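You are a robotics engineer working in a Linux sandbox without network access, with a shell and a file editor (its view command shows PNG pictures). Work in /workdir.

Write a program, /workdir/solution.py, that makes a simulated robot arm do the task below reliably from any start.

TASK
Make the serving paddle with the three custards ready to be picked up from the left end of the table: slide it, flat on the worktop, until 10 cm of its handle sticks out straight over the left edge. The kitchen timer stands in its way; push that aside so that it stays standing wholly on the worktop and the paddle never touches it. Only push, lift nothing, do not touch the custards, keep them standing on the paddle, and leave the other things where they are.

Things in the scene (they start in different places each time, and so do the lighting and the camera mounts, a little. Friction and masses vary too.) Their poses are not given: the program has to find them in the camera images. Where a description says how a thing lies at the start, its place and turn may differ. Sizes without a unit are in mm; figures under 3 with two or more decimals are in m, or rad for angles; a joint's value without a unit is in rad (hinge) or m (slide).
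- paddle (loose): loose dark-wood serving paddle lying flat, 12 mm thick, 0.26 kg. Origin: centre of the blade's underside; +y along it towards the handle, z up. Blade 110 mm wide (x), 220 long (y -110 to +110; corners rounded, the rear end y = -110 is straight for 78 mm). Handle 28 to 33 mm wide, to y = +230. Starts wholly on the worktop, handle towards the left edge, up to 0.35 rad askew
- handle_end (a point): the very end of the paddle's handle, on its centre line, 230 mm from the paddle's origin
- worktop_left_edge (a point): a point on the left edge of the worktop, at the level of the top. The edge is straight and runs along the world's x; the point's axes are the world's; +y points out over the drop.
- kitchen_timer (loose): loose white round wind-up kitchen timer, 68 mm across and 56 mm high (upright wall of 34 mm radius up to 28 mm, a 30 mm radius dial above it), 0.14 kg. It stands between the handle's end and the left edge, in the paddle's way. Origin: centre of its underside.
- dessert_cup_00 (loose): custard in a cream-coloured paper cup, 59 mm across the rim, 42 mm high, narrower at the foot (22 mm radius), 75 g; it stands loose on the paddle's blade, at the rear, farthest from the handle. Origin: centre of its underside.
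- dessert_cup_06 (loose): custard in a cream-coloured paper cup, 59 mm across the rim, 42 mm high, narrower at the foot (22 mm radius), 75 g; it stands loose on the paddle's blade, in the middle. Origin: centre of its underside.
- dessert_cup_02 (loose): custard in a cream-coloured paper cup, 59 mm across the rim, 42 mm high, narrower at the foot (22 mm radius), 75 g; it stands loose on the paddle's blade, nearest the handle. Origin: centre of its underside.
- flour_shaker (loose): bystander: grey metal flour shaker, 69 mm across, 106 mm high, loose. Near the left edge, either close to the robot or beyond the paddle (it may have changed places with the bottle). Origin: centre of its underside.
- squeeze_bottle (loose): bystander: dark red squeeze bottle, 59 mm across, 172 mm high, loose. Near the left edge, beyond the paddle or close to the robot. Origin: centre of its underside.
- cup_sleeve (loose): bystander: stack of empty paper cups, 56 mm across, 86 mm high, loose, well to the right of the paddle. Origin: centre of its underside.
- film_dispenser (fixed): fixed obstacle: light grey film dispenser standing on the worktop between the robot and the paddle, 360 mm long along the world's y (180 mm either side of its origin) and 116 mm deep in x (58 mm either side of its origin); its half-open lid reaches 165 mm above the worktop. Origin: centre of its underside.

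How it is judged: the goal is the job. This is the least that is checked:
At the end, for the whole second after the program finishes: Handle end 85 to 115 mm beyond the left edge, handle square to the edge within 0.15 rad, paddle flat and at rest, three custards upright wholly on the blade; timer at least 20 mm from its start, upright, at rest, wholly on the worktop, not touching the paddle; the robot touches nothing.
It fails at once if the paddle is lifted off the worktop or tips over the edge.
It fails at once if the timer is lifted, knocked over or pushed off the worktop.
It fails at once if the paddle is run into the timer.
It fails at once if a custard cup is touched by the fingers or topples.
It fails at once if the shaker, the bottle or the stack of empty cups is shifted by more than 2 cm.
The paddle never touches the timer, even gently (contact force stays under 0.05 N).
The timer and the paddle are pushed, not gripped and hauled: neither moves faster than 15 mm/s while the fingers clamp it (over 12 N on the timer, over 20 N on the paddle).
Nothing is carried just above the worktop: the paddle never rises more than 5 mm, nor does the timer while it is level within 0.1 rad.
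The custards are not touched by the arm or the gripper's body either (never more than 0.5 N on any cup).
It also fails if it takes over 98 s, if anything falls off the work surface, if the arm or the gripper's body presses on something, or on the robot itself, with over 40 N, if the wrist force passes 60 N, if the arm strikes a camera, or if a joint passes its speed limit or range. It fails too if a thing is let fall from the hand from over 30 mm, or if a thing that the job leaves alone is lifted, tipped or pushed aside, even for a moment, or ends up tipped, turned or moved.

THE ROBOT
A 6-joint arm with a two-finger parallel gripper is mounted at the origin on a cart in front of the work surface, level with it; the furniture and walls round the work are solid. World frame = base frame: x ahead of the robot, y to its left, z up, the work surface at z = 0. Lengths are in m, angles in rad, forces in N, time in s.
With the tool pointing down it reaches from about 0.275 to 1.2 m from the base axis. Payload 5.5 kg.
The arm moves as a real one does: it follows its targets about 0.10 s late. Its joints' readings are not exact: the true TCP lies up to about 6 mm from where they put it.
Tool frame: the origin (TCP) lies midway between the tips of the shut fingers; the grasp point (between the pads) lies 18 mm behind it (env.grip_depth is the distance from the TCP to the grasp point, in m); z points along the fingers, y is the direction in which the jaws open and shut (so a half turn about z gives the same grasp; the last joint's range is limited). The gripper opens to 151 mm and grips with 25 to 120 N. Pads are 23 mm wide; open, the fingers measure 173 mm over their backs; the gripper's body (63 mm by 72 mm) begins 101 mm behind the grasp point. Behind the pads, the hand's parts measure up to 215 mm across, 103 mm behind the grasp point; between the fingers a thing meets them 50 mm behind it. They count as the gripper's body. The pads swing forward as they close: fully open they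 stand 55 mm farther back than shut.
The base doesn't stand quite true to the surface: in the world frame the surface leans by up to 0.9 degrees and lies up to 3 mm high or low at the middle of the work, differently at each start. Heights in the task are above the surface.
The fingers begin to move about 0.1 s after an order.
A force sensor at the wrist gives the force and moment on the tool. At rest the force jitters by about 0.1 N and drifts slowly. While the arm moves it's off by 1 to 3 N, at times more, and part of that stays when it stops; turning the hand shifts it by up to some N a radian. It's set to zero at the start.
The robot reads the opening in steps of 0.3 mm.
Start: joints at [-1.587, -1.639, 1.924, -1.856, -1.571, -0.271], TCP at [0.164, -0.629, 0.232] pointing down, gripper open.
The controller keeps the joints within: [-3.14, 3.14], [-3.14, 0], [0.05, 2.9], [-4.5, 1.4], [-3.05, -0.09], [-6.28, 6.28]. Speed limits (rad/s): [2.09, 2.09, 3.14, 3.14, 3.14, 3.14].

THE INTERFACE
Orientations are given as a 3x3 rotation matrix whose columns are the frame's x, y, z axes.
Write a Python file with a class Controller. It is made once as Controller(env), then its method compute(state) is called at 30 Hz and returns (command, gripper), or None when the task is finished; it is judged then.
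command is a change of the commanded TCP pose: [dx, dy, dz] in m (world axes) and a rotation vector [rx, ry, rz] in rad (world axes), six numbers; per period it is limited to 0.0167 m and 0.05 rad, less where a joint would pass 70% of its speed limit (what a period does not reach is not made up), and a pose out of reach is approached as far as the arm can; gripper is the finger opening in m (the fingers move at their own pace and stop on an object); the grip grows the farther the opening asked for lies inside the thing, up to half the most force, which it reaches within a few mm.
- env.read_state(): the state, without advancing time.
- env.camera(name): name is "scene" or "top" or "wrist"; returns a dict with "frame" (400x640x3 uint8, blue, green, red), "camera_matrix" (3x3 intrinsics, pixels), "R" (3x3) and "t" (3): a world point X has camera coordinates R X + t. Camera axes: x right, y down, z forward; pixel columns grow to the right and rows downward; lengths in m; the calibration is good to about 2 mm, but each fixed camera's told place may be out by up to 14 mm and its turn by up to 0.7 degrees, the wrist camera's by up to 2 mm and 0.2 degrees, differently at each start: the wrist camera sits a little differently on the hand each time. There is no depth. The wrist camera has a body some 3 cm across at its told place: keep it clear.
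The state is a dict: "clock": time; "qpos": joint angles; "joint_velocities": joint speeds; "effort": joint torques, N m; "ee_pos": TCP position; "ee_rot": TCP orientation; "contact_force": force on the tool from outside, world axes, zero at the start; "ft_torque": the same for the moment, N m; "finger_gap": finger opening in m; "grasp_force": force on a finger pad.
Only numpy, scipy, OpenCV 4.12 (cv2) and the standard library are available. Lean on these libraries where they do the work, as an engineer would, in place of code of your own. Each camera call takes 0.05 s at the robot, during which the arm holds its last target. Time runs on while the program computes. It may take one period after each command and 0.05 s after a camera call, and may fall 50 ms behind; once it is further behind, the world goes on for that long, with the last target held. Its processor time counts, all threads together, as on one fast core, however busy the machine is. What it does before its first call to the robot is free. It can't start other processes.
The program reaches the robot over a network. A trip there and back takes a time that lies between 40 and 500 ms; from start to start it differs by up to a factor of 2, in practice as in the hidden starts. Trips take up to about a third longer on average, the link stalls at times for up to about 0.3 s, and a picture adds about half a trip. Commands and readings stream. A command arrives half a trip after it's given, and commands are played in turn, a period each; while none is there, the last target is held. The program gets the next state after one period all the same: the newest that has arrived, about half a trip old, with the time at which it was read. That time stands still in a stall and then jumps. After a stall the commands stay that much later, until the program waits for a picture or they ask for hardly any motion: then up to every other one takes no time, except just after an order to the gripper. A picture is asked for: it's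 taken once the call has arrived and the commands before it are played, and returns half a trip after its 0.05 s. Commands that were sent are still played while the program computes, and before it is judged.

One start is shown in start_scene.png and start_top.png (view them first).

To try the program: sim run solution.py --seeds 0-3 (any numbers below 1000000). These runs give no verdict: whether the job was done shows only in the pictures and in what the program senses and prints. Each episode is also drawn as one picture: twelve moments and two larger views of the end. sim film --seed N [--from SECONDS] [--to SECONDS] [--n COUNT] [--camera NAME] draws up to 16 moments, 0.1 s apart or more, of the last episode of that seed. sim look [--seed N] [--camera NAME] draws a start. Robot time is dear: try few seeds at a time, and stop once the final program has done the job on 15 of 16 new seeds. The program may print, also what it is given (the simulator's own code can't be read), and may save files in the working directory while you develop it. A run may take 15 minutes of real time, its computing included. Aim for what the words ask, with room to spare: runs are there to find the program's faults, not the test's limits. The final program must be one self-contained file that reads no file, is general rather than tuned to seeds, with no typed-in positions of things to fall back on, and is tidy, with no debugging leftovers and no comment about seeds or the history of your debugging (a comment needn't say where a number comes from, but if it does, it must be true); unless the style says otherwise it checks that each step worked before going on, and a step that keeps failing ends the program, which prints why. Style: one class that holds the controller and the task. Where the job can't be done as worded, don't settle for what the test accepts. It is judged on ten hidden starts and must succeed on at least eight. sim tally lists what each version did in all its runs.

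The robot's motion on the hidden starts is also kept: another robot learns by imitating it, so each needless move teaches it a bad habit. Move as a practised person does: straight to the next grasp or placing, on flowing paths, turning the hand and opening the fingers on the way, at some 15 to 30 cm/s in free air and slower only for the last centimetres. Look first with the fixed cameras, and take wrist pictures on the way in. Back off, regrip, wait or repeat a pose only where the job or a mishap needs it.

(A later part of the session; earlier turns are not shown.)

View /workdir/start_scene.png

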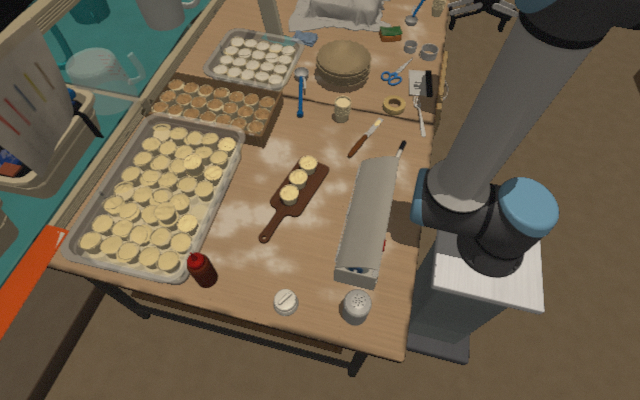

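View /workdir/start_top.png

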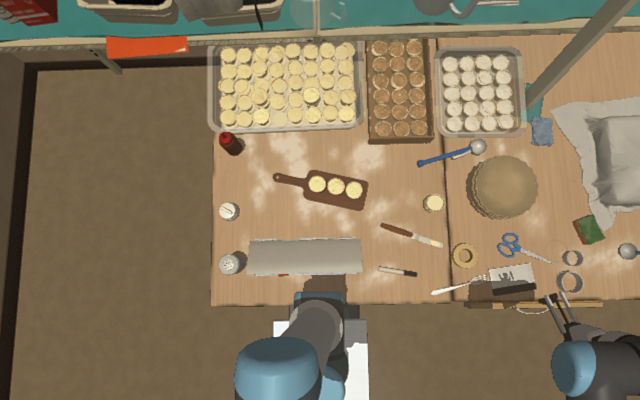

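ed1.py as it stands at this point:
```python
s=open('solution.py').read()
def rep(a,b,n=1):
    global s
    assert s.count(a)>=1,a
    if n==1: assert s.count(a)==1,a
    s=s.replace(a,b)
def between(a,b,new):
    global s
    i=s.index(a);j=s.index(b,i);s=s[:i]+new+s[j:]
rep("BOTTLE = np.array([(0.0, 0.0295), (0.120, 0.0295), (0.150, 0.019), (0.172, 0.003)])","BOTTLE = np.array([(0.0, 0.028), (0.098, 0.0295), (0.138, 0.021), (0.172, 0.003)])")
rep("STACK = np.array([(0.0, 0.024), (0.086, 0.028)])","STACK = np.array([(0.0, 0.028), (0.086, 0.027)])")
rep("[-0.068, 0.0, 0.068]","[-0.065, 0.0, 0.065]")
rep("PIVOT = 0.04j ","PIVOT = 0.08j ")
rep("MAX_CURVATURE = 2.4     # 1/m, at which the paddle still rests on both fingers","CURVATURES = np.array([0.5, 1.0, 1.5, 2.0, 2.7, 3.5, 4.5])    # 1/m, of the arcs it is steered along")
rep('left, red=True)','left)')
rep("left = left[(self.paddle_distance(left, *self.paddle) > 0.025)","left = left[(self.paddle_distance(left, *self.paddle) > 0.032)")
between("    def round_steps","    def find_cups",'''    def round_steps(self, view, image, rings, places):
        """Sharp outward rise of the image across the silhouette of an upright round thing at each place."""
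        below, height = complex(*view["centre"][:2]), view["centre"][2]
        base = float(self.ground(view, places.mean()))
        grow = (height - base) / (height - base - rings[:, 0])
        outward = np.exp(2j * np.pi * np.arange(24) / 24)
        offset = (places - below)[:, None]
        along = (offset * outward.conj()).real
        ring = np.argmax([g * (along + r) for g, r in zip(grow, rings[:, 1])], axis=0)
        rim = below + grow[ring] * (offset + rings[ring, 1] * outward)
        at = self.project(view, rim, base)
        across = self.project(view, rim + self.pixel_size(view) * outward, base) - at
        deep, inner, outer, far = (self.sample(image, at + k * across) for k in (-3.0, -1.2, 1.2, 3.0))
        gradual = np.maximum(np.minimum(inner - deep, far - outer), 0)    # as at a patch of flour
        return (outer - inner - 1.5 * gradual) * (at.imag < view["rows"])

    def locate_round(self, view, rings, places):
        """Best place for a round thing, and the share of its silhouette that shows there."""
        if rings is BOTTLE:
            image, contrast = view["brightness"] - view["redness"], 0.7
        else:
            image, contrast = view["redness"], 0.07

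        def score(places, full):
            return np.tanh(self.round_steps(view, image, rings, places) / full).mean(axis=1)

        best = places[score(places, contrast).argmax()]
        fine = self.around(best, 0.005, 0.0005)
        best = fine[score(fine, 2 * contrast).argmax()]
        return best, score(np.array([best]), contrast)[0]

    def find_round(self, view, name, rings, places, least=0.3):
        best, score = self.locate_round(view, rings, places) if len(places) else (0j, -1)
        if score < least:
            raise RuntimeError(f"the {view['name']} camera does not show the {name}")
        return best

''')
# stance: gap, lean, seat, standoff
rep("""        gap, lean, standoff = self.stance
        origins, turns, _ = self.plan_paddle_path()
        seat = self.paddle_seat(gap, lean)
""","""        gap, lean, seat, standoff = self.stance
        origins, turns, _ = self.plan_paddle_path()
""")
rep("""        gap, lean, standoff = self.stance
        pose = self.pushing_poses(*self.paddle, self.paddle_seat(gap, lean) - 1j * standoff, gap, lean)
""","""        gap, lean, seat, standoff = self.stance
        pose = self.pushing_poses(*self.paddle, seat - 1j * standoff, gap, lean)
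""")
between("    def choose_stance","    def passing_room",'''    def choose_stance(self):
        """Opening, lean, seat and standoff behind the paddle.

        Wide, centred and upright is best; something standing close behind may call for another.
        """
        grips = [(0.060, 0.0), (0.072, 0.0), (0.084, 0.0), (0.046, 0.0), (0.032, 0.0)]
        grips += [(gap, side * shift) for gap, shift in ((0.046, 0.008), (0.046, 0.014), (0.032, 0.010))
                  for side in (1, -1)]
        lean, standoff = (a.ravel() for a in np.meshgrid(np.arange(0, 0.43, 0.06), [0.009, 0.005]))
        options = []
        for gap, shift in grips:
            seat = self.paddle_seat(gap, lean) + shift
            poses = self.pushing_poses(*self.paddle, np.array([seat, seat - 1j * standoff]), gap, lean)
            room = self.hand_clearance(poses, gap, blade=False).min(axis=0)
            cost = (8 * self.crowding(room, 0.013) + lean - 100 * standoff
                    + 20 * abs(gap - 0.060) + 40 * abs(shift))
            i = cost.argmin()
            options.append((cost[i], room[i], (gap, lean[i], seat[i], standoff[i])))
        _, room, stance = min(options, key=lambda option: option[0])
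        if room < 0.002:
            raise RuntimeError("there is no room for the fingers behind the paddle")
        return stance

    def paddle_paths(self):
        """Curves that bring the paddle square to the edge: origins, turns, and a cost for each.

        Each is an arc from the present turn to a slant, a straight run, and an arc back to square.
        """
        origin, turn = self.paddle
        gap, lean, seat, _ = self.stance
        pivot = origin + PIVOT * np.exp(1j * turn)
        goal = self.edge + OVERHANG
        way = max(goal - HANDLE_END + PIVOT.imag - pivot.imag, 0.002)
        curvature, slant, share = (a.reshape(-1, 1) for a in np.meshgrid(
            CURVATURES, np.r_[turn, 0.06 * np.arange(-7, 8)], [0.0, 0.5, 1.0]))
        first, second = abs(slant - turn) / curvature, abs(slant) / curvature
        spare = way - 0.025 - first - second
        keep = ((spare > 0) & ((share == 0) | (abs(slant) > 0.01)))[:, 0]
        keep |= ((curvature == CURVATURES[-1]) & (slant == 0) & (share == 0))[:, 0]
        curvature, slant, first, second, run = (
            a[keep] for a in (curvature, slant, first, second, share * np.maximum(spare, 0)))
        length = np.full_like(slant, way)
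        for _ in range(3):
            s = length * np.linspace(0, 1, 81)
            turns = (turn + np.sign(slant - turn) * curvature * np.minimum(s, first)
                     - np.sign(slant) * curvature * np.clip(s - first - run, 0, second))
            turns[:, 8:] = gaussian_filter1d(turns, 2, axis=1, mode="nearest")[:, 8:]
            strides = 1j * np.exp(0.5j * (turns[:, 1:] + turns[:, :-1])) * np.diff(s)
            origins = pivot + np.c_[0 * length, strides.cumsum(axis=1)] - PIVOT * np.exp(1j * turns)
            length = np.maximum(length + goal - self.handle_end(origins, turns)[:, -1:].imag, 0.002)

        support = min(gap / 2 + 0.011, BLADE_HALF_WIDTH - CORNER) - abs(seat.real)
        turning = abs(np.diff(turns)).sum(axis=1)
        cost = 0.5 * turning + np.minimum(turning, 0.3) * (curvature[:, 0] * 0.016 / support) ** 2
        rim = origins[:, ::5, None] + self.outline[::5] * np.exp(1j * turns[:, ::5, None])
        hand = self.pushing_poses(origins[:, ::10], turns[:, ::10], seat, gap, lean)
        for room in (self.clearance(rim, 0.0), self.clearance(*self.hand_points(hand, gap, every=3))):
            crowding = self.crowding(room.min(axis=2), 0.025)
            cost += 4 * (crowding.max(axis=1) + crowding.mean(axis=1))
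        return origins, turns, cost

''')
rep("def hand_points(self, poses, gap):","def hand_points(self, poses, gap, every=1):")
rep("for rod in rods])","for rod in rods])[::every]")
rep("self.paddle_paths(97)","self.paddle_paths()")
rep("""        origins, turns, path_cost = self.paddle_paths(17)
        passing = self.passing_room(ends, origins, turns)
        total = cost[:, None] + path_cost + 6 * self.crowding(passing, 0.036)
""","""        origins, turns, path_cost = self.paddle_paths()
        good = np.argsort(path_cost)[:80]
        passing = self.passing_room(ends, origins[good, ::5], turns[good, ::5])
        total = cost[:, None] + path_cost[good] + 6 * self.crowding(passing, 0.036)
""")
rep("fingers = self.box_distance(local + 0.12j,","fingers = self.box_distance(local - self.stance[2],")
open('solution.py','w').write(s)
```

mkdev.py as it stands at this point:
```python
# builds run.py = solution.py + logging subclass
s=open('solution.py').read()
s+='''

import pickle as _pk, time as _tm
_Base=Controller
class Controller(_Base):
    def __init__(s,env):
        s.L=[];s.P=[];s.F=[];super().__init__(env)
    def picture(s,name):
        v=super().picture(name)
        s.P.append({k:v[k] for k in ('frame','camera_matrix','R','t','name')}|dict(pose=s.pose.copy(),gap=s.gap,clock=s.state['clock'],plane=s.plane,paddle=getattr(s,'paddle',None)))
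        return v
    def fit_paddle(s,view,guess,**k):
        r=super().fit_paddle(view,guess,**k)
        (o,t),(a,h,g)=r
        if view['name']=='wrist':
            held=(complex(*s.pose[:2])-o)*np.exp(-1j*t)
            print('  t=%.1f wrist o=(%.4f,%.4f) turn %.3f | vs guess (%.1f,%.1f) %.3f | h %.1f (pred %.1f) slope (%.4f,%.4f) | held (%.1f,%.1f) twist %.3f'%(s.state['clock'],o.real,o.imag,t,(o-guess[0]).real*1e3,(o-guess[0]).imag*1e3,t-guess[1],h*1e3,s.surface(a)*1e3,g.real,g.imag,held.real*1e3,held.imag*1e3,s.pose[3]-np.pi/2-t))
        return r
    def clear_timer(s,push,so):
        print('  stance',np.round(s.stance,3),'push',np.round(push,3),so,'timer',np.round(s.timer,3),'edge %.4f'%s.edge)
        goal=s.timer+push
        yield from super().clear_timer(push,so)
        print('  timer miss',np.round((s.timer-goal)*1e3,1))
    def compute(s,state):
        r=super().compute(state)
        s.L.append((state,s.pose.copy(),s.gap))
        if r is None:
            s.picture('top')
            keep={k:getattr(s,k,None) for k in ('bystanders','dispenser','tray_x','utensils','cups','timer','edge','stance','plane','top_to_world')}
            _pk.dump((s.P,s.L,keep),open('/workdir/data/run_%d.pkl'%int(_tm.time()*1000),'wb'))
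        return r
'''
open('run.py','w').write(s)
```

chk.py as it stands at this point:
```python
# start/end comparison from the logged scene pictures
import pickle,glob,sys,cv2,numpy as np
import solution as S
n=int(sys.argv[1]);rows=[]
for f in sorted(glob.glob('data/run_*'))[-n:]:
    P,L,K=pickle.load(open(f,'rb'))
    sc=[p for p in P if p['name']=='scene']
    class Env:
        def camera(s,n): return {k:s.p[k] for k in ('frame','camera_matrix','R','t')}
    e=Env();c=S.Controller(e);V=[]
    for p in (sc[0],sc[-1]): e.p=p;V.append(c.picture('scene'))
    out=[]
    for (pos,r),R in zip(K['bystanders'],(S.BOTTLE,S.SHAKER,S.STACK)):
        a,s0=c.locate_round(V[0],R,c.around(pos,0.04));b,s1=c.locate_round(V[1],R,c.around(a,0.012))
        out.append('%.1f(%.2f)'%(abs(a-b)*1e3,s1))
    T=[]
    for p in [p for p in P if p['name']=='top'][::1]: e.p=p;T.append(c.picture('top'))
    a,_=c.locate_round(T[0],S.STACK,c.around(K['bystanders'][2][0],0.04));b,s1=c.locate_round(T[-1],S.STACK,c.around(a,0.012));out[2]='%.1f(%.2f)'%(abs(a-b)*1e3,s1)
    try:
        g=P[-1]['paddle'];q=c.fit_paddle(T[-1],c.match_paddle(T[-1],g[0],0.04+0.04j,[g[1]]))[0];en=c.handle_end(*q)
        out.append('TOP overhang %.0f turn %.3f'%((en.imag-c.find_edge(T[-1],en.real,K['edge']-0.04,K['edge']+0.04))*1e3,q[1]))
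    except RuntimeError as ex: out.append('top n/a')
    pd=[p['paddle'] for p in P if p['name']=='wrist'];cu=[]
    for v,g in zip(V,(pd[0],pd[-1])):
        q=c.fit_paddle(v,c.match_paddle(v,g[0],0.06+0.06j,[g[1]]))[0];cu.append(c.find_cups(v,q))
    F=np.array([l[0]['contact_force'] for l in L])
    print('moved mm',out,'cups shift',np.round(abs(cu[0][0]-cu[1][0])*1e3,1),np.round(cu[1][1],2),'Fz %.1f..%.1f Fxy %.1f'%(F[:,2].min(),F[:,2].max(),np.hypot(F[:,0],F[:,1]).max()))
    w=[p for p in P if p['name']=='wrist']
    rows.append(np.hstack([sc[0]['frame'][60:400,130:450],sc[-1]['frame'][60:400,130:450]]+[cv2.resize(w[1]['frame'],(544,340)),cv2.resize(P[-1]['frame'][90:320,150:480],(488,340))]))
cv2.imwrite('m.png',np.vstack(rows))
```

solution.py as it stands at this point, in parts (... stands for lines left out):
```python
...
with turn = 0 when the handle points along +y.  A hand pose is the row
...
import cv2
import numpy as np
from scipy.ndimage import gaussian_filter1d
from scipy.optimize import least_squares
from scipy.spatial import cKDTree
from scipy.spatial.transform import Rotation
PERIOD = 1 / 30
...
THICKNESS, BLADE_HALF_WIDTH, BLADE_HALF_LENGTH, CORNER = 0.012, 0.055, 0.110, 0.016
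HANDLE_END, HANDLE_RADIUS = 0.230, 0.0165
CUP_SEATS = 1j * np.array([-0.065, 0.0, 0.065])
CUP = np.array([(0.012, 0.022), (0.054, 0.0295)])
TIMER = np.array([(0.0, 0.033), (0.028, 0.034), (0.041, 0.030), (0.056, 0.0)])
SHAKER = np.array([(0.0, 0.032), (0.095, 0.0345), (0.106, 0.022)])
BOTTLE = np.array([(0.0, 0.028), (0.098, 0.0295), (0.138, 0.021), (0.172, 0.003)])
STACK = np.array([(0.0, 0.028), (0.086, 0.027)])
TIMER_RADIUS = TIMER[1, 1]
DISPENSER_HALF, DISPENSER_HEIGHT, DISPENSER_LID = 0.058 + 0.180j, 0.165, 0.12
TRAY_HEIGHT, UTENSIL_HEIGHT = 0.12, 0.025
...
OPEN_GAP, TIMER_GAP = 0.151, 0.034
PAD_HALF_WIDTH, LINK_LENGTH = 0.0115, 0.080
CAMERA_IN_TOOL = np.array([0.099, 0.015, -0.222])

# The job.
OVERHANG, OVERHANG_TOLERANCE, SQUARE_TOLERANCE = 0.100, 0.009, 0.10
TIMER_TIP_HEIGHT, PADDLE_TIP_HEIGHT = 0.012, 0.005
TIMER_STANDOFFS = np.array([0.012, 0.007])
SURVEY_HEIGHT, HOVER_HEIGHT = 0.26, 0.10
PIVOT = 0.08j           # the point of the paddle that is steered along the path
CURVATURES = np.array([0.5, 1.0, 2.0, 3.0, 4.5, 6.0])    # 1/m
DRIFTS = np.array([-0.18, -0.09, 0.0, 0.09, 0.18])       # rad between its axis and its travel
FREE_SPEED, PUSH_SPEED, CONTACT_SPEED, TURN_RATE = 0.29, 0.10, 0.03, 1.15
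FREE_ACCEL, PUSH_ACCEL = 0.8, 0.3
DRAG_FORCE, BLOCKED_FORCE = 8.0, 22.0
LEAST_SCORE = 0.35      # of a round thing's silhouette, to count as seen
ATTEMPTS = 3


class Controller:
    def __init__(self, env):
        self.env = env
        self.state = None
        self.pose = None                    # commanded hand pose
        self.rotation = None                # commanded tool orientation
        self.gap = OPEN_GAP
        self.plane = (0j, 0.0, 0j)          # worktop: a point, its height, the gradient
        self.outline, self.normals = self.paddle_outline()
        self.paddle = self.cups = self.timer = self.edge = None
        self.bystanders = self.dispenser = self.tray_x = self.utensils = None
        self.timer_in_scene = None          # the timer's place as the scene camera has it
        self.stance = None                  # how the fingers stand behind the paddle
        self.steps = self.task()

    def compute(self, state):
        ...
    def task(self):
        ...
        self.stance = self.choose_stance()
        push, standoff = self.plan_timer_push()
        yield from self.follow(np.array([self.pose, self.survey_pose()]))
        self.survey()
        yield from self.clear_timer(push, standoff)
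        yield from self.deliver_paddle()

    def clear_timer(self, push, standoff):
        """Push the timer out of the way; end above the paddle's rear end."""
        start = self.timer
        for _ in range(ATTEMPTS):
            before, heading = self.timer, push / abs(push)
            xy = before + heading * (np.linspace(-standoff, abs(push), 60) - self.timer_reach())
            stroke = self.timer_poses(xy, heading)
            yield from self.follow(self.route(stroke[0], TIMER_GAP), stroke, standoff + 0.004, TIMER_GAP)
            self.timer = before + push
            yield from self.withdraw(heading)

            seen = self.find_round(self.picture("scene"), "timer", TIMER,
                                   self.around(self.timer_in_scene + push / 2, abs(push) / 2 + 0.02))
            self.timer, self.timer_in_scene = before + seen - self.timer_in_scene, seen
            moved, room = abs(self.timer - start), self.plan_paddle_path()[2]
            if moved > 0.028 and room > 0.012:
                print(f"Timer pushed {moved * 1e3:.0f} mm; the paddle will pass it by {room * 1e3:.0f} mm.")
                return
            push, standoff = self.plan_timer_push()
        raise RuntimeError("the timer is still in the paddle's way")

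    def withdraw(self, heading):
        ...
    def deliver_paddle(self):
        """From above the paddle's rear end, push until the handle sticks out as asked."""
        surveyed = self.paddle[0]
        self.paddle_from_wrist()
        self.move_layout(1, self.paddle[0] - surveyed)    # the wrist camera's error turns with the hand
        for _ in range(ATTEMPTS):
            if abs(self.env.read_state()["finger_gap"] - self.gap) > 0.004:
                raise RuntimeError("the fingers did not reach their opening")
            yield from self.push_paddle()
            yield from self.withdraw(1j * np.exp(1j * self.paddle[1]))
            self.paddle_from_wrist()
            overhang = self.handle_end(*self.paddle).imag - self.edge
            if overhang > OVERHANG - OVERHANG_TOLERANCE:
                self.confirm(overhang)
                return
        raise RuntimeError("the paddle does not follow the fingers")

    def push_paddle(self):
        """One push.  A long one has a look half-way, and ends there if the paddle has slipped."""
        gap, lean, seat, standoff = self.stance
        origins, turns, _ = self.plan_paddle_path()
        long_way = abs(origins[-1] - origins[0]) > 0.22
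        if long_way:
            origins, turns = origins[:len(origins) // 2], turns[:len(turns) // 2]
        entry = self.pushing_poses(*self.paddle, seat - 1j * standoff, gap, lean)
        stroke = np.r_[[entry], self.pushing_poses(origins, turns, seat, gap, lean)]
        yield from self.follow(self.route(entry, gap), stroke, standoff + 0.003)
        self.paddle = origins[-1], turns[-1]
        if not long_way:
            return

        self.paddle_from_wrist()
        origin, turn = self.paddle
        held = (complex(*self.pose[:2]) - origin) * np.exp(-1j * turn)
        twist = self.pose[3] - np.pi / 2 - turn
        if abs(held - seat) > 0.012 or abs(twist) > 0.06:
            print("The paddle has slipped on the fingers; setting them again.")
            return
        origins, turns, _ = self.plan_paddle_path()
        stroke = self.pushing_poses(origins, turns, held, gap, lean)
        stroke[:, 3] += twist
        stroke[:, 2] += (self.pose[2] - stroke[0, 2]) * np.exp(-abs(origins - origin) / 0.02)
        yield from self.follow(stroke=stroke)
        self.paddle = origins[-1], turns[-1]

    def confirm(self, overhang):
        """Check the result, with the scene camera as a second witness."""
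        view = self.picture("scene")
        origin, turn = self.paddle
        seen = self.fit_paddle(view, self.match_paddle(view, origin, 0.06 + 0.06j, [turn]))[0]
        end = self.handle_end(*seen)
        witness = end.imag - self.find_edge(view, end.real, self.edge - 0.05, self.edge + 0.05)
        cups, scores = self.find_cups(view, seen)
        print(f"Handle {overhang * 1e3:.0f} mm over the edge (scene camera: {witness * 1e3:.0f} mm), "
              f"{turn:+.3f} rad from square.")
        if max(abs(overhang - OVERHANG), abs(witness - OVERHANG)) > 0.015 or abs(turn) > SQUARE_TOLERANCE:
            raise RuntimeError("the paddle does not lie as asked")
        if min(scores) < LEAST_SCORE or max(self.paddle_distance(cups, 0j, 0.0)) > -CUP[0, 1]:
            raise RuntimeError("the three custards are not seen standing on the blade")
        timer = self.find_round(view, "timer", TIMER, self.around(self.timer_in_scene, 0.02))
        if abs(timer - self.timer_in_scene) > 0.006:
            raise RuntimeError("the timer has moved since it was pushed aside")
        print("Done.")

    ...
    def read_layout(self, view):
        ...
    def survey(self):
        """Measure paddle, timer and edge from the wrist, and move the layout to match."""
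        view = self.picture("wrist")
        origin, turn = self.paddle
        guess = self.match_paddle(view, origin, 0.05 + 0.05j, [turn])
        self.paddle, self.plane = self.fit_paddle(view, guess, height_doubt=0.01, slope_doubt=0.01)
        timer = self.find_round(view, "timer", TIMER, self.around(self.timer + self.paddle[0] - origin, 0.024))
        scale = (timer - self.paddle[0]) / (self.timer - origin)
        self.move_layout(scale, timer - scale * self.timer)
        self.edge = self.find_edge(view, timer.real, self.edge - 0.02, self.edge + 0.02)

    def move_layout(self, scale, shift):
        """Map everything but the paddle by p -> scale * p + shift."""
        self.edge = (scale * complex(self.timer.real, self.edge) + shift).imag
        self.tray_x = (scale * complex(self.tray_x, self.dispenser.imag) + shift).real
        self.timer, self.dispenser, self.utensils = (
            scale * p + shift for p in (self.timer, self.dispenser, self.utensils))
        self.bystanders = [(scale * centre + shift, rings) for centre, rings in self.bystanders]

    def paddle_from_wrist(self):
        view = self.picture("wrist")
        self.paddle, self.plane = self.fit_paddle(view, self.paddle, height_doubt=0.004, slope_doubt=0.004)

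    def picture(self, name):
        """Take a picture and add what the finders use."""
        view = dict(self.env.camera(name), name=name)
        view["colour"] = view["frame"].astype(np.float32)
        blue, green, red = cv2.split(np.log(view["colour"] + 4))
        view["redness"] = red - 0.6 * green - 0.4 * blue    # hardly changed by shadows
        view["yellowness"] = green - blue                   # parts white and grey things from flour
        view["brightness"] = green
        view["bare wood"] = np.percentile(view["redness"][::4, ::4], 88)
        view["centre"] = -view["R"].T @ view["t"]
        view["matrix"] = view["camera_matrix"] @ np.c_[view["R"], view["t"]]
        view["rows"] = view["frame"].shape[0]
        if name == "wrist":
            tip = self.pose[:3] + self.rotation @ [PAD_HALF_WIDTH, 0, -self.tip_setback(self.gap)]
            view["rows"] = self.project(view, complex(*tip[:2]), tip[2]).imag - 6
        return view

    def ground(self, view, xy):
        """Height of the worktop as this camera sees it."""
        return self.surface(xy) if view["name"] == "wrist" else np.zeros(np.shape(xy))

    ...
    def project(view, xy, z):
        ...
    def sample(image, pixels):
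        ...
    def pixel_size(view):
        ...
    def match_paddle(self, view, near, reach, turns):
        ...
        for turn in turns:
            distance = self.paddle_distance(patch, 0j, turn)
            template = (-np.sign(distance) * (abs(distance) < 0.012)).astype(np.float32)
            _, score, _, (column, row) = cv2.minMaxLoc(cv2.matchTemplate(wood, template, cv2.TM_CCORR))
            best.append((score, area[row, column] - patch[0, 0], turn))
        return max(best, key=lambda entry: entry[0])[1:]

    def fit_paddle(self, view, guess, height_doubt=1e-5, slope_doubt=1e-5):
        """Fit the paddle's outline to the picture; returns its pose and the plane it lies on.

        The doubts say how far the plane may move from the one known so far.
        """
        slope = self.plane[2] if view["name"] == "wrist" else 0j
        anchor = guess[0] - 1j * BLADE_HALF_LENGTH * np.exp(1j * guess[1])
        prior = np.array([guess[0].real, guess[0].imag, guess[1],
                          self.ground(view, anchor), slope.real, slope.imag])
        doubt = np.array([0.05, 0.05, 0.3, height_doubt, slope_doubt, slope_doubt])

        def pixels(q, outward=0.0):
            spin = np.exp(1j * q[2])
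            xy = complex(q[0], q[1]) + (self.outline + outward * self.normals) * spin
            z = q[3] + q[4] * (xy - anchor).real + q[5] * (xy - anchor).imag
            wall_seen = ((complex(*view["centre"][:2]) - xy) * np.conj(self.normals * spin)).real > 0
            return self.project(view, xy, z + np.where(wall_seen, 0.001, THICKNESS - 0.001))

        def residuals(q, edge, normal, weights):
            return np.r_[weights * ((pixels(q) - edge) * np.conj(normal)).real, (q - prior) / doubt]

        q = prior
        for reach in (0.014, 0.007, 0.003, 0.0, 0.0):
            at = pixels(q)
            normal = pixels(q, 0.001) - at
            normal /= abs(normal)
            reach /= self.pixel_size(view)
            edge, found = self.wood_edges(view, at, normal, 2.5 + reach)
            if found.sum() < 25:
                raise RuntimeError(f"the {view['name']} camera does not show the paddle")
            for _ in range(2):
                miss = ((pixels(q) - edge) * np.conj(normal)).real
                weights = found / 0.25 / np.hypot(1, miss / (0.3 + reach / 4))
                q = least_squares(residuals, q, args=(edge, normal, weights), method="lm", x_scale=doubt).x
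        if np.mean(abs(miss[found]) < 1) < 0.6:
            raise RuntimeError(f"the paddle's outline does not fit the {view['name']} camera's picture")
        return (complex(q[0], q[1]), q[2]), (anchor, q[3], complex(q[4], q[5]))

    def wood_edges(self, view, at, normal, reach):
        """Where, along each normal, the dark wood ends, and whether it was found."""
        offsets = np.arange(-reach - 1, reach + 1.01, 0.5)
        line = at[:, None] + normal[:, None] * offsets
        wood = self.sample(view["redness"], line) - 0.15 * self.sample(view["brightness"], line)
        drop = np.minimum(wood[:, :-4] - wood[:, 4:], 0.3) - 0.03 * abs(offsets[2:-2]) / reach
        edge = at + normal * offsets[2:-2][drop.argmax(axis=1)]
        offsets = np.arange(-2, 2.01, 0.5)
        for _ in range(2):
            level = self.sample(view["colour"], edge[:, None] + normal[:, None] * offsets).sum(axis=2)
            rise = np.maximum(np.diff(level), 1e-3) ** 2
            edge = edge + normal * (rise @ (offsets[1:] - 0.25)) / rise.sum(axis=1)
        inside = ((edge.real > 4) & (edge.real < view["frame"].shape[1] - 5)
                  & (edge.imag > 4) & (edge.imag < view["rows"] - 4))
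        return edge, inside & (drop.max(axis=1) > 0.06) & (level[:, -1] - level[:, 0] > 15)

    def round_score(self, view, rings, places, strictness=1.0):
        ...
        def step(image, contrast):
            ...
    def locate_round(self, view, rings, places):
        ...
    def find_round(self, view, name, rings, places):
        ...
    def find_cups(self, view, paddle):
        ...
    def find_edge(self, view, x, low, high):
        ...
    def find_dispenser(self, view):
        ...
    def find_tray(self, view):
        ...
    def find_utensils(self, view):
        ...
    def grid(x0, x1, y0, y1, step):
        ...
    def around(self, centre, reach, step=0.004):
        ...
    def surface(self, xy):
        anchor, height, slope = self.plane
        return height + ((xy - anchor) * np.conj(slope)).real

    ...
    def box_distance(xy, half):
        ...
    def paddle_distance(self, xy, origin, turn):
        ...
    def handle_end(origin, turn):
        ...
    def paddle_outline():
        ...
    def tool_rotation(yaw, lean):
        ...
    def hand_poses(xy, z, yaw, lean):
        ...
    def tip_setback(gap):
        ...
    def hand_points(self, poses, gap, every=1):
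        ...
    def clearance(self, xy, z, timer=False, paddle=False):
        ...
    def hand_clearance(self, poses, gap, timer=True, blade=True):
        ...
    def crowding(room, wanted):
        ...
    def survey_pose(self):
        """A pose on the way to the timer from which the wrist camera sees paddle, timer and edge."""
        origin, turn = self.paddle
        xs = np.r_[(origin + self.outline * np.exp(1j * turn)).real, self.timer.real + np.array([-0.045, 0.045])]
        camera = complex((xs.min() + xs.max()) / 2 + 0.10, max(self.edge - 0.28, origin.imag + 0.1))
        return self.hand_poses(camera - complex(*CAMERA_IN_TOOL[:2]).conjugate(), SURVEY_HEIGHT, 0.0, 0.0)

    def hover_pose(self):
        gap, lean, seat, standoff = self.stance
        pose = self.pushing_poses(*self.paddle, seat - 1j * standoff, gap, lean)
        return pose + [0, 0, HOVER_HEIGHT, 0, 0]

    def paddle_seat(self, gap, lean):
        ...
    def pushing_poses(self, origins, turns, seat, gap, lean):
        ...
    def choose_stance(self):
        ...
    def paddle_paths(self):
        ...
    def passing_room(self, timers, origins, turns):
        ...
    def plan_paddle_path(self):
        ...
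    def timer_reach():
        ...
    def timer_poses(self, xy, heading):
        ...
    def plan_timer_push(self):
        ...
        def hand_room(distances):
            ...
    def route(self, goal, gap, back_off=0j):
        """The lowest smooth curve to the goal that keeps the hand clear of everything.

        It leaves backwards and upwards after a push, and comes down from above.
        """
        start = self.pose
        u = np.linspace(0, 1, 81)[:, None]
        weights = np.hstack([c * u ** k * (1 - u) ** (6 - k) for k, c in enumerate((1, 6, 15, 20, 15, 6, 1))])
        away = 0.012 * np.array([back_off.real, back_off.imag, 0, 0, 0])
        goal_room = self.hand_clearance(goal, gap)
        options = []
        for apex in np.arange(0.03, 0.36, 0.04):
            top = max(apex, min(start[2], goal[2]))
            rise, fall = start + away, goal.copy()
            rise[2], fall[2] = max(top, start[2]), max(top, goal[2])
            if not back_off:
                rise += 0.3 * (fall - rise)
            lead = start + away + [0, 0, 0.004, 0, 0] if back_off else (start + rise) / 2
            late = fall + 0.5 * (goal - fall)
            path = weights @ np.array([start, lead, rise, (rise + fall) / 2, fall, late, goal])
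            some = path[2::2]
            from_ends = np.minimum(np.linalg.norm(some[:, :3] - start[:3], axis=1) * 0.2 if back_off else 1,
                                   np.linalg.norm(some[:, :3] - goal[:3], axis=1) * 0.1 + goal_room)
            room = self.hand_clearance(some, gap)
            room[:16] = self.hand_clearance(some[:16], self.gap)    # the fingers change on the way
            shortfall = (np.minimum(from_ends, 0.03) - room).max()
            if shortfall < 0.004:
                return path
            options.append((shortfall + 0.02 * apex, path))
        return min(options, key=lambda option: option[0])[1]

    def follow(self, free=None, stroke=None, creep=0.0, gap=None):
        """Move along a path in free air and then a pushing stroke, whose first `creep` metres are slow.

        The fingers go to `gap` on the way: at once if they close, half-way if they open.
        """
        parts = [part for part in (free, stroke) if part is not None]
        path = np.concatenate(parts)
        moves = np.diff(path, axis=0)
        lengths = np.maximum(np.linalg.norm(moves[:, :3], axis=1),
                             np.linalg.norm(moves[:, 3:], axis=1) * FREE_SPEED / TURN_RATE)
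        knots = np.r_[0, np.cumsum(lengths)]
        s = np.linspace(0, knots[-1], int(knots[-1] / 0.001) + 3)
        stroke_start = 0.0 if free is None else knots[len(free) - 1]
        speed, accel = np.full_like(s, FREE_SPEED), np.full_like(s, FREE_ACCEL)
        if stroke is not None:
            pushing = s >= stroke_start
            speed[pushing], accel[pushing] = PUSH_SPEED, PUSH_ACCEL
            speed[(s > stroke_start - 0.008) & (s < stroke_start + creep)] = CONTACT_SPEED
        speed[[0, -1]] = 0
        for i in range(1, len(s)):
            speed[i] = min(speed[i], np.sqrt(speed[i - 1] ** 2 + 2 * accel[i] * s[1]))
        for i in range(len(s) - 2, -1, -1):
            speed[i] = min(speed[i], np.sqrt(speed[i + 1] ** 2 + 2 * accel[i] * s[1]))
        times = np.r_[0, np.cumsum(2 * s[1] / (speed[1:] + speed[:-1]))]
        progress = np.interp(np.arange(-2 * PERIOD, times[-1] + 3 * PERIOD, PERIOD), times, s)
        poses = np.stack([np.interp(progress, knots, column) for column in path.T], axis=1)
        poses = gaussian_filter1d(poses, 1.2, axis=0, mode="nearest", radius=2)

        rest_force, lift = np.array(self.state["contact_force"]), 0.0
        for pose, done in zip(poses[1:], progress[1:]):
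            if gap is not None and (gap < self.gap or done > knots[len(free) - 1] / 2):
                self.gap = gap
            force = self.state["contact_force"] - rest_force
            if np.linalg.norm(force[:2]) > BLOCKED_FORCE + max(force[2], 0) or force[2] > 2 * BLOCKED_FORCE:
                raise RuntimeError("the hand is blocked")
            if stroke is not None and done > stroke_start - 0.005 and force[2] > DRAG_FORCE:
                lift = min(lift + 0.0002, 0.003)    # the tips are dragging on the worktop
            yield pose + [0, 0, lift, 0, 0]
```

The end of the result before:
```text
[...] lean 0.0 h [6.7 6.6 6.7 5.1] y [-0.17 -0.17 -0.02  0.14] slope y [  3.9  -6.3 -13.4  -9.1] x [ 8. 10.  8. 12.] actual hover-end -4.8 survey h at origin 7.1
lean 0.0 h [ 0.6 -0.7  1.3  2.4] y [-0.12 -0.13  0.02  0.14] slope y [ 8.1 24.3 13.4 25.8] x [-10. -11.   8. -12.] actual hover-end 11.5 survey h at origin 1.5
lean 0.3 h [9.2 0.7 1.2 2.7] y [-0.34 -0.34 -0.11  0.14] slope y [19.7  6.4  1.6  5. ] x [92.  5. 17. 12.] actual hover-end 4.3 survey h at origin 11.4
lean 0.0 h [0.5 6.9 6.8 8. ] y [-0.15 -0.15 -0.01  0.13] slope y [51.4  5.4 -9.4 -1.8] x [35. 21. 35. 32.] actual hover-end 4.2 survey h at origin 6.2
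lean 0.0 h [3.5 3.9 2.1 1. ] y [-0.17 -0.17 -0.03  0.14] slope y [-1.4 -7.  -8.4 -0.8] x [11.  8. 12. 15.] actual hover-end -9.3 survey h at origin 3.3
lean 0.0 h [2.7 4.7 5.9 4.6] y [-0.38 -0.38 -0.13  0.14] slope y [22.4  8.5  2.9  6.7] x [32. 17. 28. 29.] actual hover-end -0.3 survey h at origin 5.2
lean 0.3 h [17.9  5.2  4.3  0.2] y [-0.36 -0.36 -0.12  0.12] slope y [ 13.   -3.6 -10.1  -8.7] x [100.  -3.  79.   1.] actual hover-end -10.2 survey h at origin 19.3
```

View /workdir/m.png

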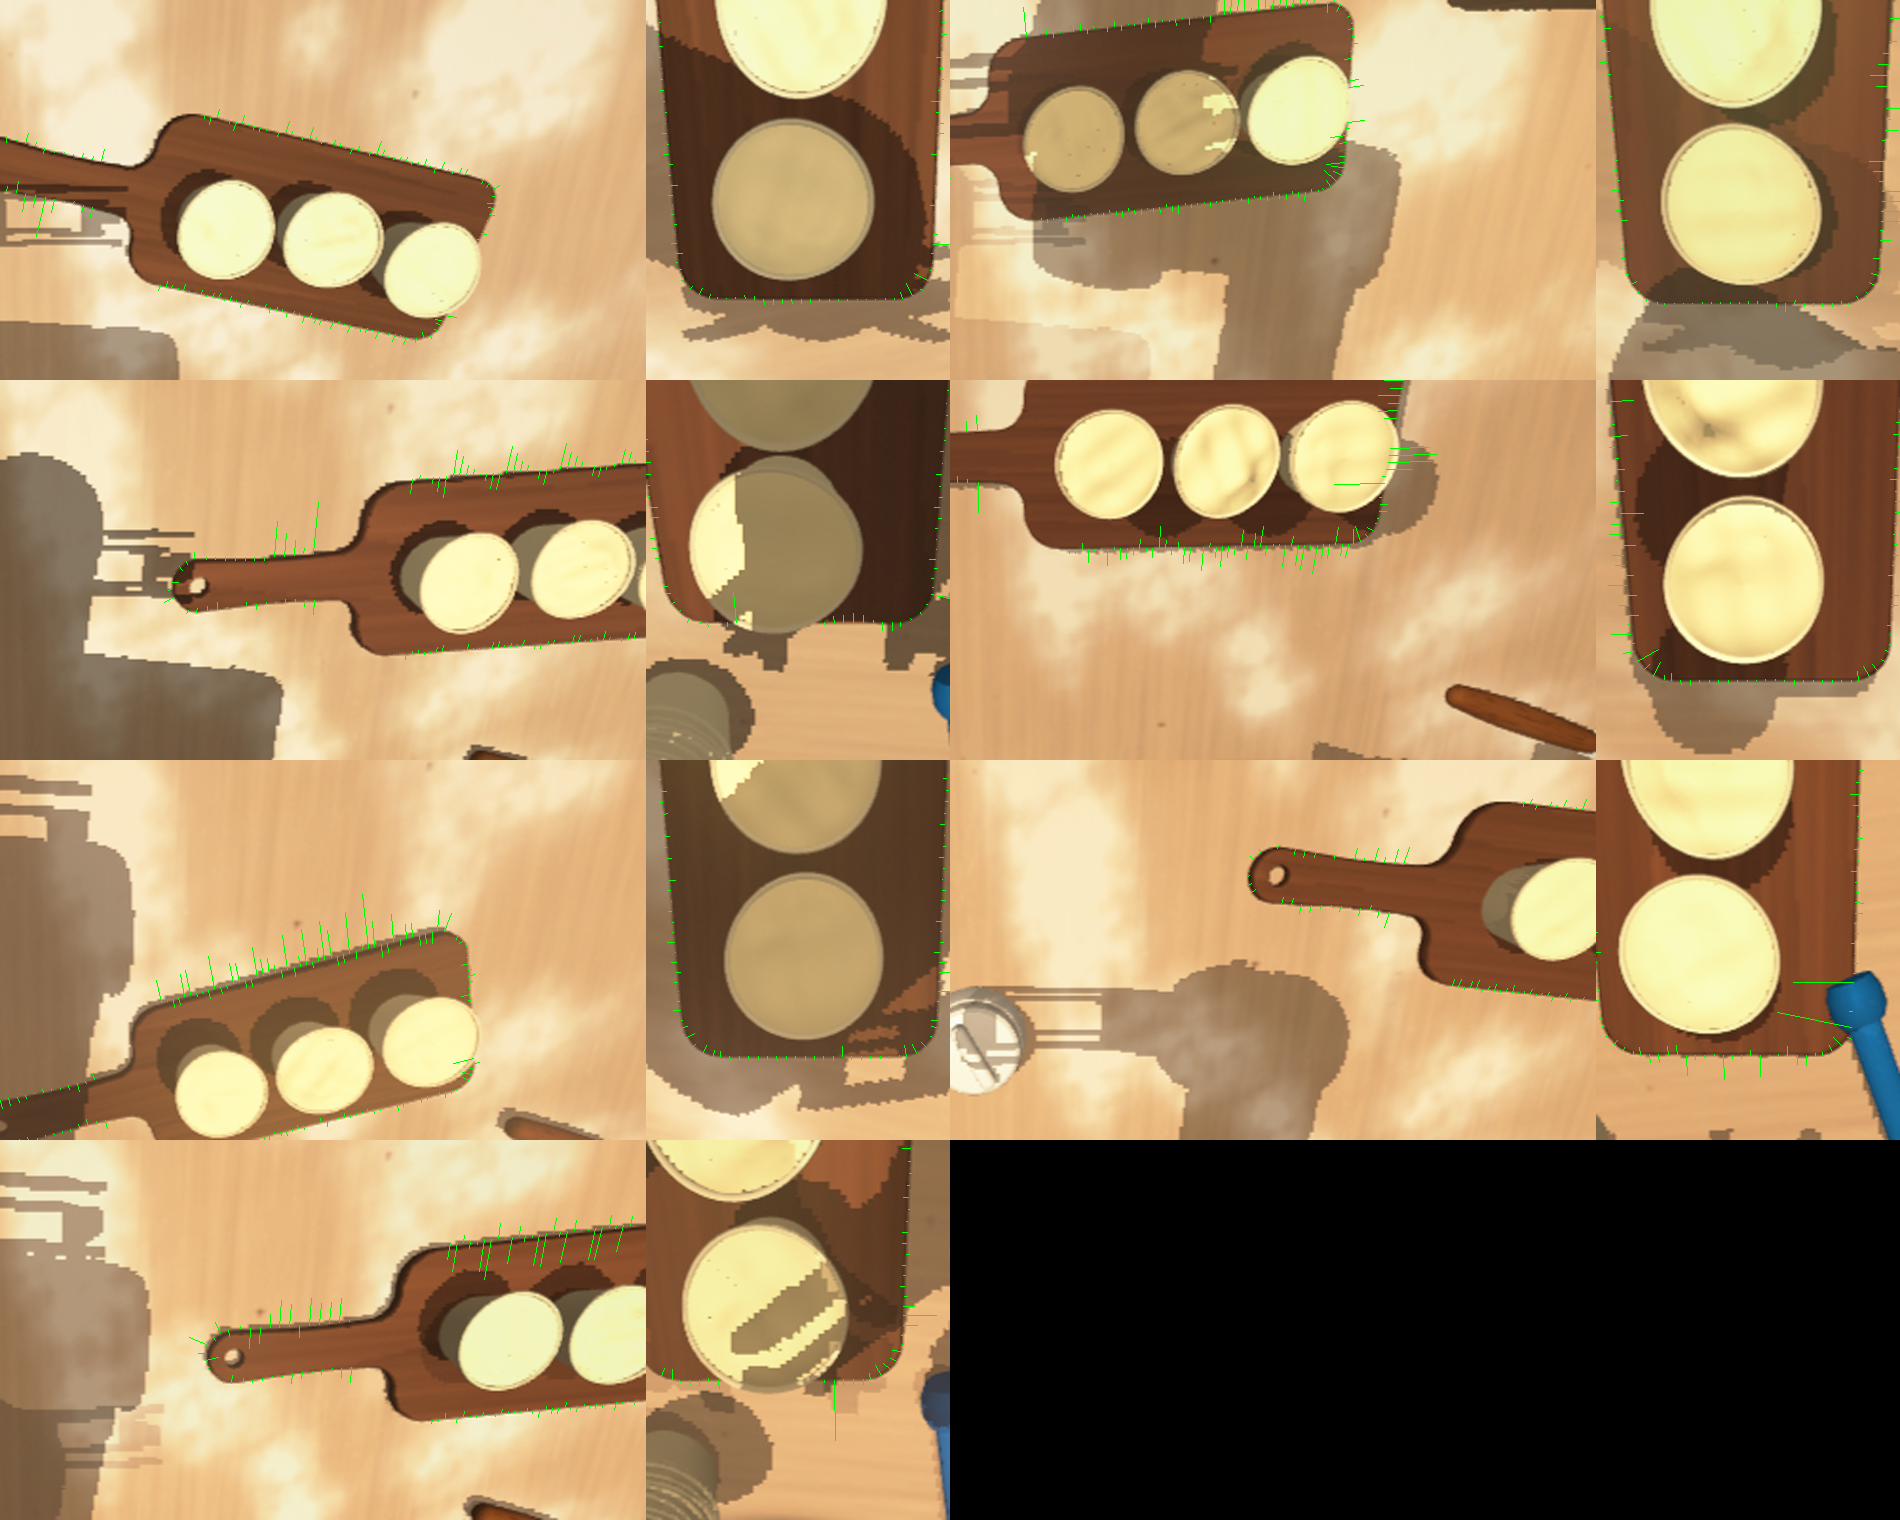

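```bash
cd /workdir; cat > ed6.py <<'E'
exec(open('ed1.py').read().split('rep("BOTTLE')[0])
rep("""        self.plane = (0j, 0.0, 0j)          # worktop: a point, its height, the gradient
""","""        self.plane = np.zeros(3)            # the worktop's height is plane . [x, y, 1]
        self.plane_equations = []           # what is known of it, each row scaled by its doubt
        self.edge_view = None               # the wrist picture that shows the left edge
""")
rep("self.fit_paddle(view, self.match_paddle(view, origin, 0.06 + 0.06j, [turn]))[0]","self.fit_paddle(view, self.match_paddle(view, origin, 0.06 + 0.06j, [turn]))[0]")
between('''        view = self.picture("wrist")
        origin, turn = self.paddle
        guess''',"    def move_layout",'''        view = self.edge_view = self.picture("wrist")
        origin, turn = self.paddle
        self.note_height(origin, 0.0, 0.005)
        self.note_slope(1, 0.0)
        self.note_slope(1j, 0.0)
        pose, place, height, _ = self.fit_paddle(view, self.match_paddle(view, origin, 0.05 + 0.05j, [turn]), True)
        self.note_height(place, height, 0.004)
        self.paddle = self.fit_paddle(view, pose)[0]
        timer = self.find_round(view, "timer", TIMER, self.around(self.timer + self.paddle[0] - origin, 0.024))
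        scale = (timer - self.paddle[0]) / (self.timer - origin)
        self.move_layout(scale, timer - scale * self.timer)
        self.measure_edge()

    def measure_edge(self):
        """Read the edge off the survey picture; this gains as the worktop's height gets better known."""
        x = self.edge_view["centre"][0] - 0.08
        self.edge = self.find_edge(self.edge_view, x, self.edge - 0.02, self.edge + 0.02)

''')
between("    def paddle_from_wrist","    def picture",'''    def paddle_from_wrist(self):
        """Measure the paddle from close by.  Its apparent size gives the worktop's height."""
        view = self.picture("wrist")
        self.paddle, place, height, slope = self.fit_paddle(view, self.paddle, True)
        self.note_height(place, height, 0.01 * view["centre"][2] ** 2)
        self.note_slope(1j * np.exp(1j * self.paddle[1]), slope)
        self.measure_edge()

    def note_height(self, xy, height, doubt):
        self.refit_plane(np.array([xy.real, xy.imag, 1, height]) / doubt)

    def note_slope(self, direction, slope):
        self.refit_plane(np.array([direction.real, direction.imag, 0, slope]) / SLOPE_DOUBT)

    def refit_plane(self, equation):
        self.plane_equations.append(equation)
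        rows = np.array(self.plane_equations)
        self.plane = np.linalg.lstsq(rows[:, :3], rows[:, 3], rcond=None)[0]

''')
rep("LEAST_SCORE =","SLOPE_DOUBT = 0.0075    # of the worktop's lean, both beforehand and as one picture gives it\nLEAST_SCORE =")
between("    def fit_paddle","            wall_seen",'''    def fit_paddle(self, view, guess, free_height=False):
        """Fit the paddle's outline to the picture.

        Returns its pose, the middle of the part seen, and the worktop's height there and slope
        along the paddle.  These last are fitted too if `free_height` is set.
        """
        prior = np.array([guess[0].real, guess[0].imag, guess[1], 0.0, 0.0])
        doubt = np.array([0.05, 0.05, 0.3] + ([0.01, 0.02] if free_height else [1e-5, 1e-5]))

        def underside(q, local):
            xy = complex(q[0], q[1]) + local * np.exp(1j * q[2])
            return xy, self.ground(view, xy) + q[3] + q[4] * local.imag

        def pixels(q, outward=0.0):
            xy, z = underside(q, self.outline + outward * self.normals)
            spin = np.exp(1j * q[2])
''')
rep('''        return (complex(q[0], q[1]), q[2]), (anchor, q[3], complex(q[4], q[5]))
''','''        middle = self.outline[found].mean()
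        place, height = underside(q, middle)
        return (complex(q[0], q[1]), q[2]), place, height, underside(q, middle + 1j)[1] - height
''')
rep('''        anchor, height, slope = self.plane
        return height + ((xy - anchor) * np.conj(slope)).real
''','''        return self.plane[0] * np.real(xy) + self.plane[1] * np.imag(xy) + self.plane[2]
''')
rep('''(edge.imag < view["rows"] - 4))''','''(edge.imag < min(view["rows"] + 8, view["frame"].shape[0] - 5)))''')
rep('''            origins, turns = origins[:len(origins) // 2], turns[:len(turns) // 2]
''','''            half = int(0.45 * len(origins))
            origins, turns = origins[:half], turns[:half]
''')
rep('''        origins, turns, _ = self.plan_paddle_path()
        stroke = self.pushing_poses(origins, turns, held, gap, lean)
''','''        held = complex(held.real, seat.imag)    # along the paddle, the contact is surer than the picture
        origin = complex(*self.pose[:2]) - held * np.exp(1j * turn)
        self.paddle = origin, turn
        origins, turns, _ = self.plan_paddle_path()
        stroke = self.pushing_poses(origins, turns, held, gap, lean)
''')
rep('''        self.move_layout(1, self.paddle[0] - surveyed)    # the wrist camera's error turns with the hand
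''','''        self.move_layout(1, self.paddle[0] - surveyed)    # the arm's small errors change with its pose
        self.measure_edge()
''')
rep('''        self.note_slope(1j * np.exp(1j * self.paddle[1]), slope)
        self.measure_edge()
''','''        self.note_slope(1j * np.exp(1j * self.paddle[1]), slope)
        self.measure_edge()
''')
between("        camera = complex((xs.min()","    def hover_pose",'''        # Past the open fingers it sees from 0.5 of its height behind it to 0.12 of its height ahead.
        height = max(SURVEY_HEIGHT, (np.ptp(xs) + 0.04) / 0.62)
        camera = complex((xs.min() + xs.max()) / 2 + 0.19 * height, max(self.edge - 0.26, origin.imag + 0.1))
        return self.hand_poses(camera - complex(*CAMERA_IN_TOOL[:2]).conjugate(), height + CAMERA_IN_TOOL[2], 0, 0)

''')
rep("SURVEY_HEIGHT, HOVER_HEIGHT = 0.26, 0.10","SURVEY_HEIGHT, HOVER_HEIGHT = 0.46, 0.10    # of the wrist camera; of the hand over its pushing pose")
between("            if shortfall < 0.004","    def follow",'''            options.append((apex + 20 * max(shortfall - 0.004, 0), path))
            if shortfall < 0.004:
                break
        return min(options, key=lambda option: option[0])[1]

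''')
open('solution.py','w').write(s)

s=open('mkdev.py').read()
between("    def fit_paddle","    def clear_timer",'''    def fit_paddle(s,view,guess,free=False):
        r=super().fit_paddle(view,guess,free)
        (o,t),a,h,g=r
        if view['name']=='wrist' and free:
            held=(complex(*s.pose[:2])-o)*np.exp(-1j*t)
            print('  t=%.1f o=(%.3f,%.3f) turn %.3f | vs guess (%.1f,%.1f) %.3f | h %.1f (pred %.1f) slope %.4f | held (%.1f,%.1f) twist %.3f edge %.4f'%(s.state['clock'],o.real,o.imag,t,(o-guess[0]).real*1e3,(o-guess[0]).imag*1e3,t-guess[1],h*1e3,s.surface(a)*1e3,g,held.real*1e3,held.imag*1e3,s.pose[3]-np.pi/2-t,s.edge))
        return r
    def task(s):
        try: yield from super().task()
        except RuntimeError as e: print('Stopped:',e)
        s.picture('top')
        if TRUTH:
            o,t=s.paddle
            yield from s.follow(np.array([s.pose,s.pose+[0,0.05,0.08,0,0],[o.real,s.edge-0.03,0.2,np.pi/2,0]]))
            v=s.picture('wrist');q,a,h,g=super().fit_paddle(v,s.paddle,True);s.note_height(a,h,0.0002);en=s.handle_end(*q)
            print('  TRUTH overhang %.1f turn %.3f'%((en.imag-s.find_edge(v,en.real,s.edge-0.02,s.edge+0.02))*1e3,q[1]))
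''')
rep("            s.picture('top')\n            keep","            keep")
rep("_Base=Controller","_Base=Controller\nTRUTH=%s")
rep("open('run.py','w').write(s)","import sys\nopen('run.py','w').write(s.replace('TRUTH=%s','TRUTH=%s'%(len(sys.argv)>1)))")
open('mkdev.py','w').write(s)
s=open('chk.py').read()
rep("pd=[p['paddle'] for p in P if p['name']=='wrist']","pd=[p['paddle'] for p in P if p['name']=='wrist']")
rep("cv2.resize(P[-1]['frame']","cv2.resize([p for p in P if p['name']=='top'][-1]['frame']")
open('chk.py','w').write(s)
E
python3 ed6.py; python3 mkdev.py truth
cat > replay.py <<'E'
# replays the logged pictures through the present estimator
import glob,pickle,numpy as np
import solution as S
for f in sorted(glob.glob('data/run_*')):
    P,L,K=pickle.load(open(f,'rb'));W=[p for p in P if p['name']=='wrist']
    if len(W) not in (4,5): continue
    class Env:
        def camera(s,n): return {k:s.p[k] for k in ('frame','camera_matrix','R','t')}
    e=Env();c=S.Controller(e);e.p=P[0];c.read_layout(c.picture('top'));out=[]
    for i,p in enumerate(W[:4]):
        e.p=p;c.pose=p['pose'];c.gap=p['gap'];c.rotation=c.tool_rotation(*c.pose[3:])
        if i==0: c.survey();o=c.paddle[0];out.append('edge %.1f'%(c.edge*1e3));continue
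        if i>1: c.paddle=p['paddle']
        v=c.picture('wrist');q,a,h,g=c.fit_paddle(v,c.paddle,True);err=c.surface(a)-h;c.paddle_from_wrist()
        held=(complex(*c.pose[:2])-q[0])*np.exp(-1j*q[1])
        out.append('| err %.1f edge %.1f'%(err*1e3,c.edge*1e3)+(' d %s'%np.round((q[0]-o)*1e3,1) if i==1 else ' held %.1f'%(held.imag*1e3)))
    print(*out,'overhang %.0f'%((c.handle_end(*c.paddle).imag-c.edge)*1e3))
E
python3 replay.py
```

```text
edge 381.9 | err -0.7 edge 381.5 d (-5.1-2.9j) | err 0.3 edge 382.4 held -122.7 | err -0.5 edge 382.0 held -130.2 overhang 101
edge 380.9 | err -1.8 edge 380.5 d (-4.2+2.4j) | err -0.2 edge 380.7 held -123.5 | err 0.8 edge 381.5 held -130.8 overhang 98
edge 385.6 | err 0.6 edge 383.3 d (-5.6-2.9j) | err 0.4 edge 383.5 held -123.2 | err -0.9 edge 383.1 held -130.7 overhang 98
edge 382.4 | err 1.5 edge 382.0 d (-6.5-0.3j) | err 0.5 edge 382.2 held -124.9 | err -1.0 edge 381.8 held -129.7 overhang 93
edge 374.4 | err -2.0 edge 373.4 d (-2.7-0.6j) | err 1.1 edge 374.9 held -121.9 | err -2.0 edge 374.5 held -132.0 overhang 96
edge 380.6 | err -1.9 edge 380.8 d (-3.3+1.2j) | err 1.1 edge 381.7 held -122.2 | err -0.2 edge 381.2 held -130.6 overhang 98
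edge 380.2 | err 0.2 edge 377.2 d (-7.1+2.2j) | err 1.2 edge 378.7 held -123.7 | err 2.1 edge 379.6 held -130.9 overhang 98
edge 376.8 | err 0.7 edge 378.3 d (-10.4-0.8j) | err 3.1 edge 382.3 held -126.5 | err -0.2 edge 381.9 held -125.0 overhang 82
```

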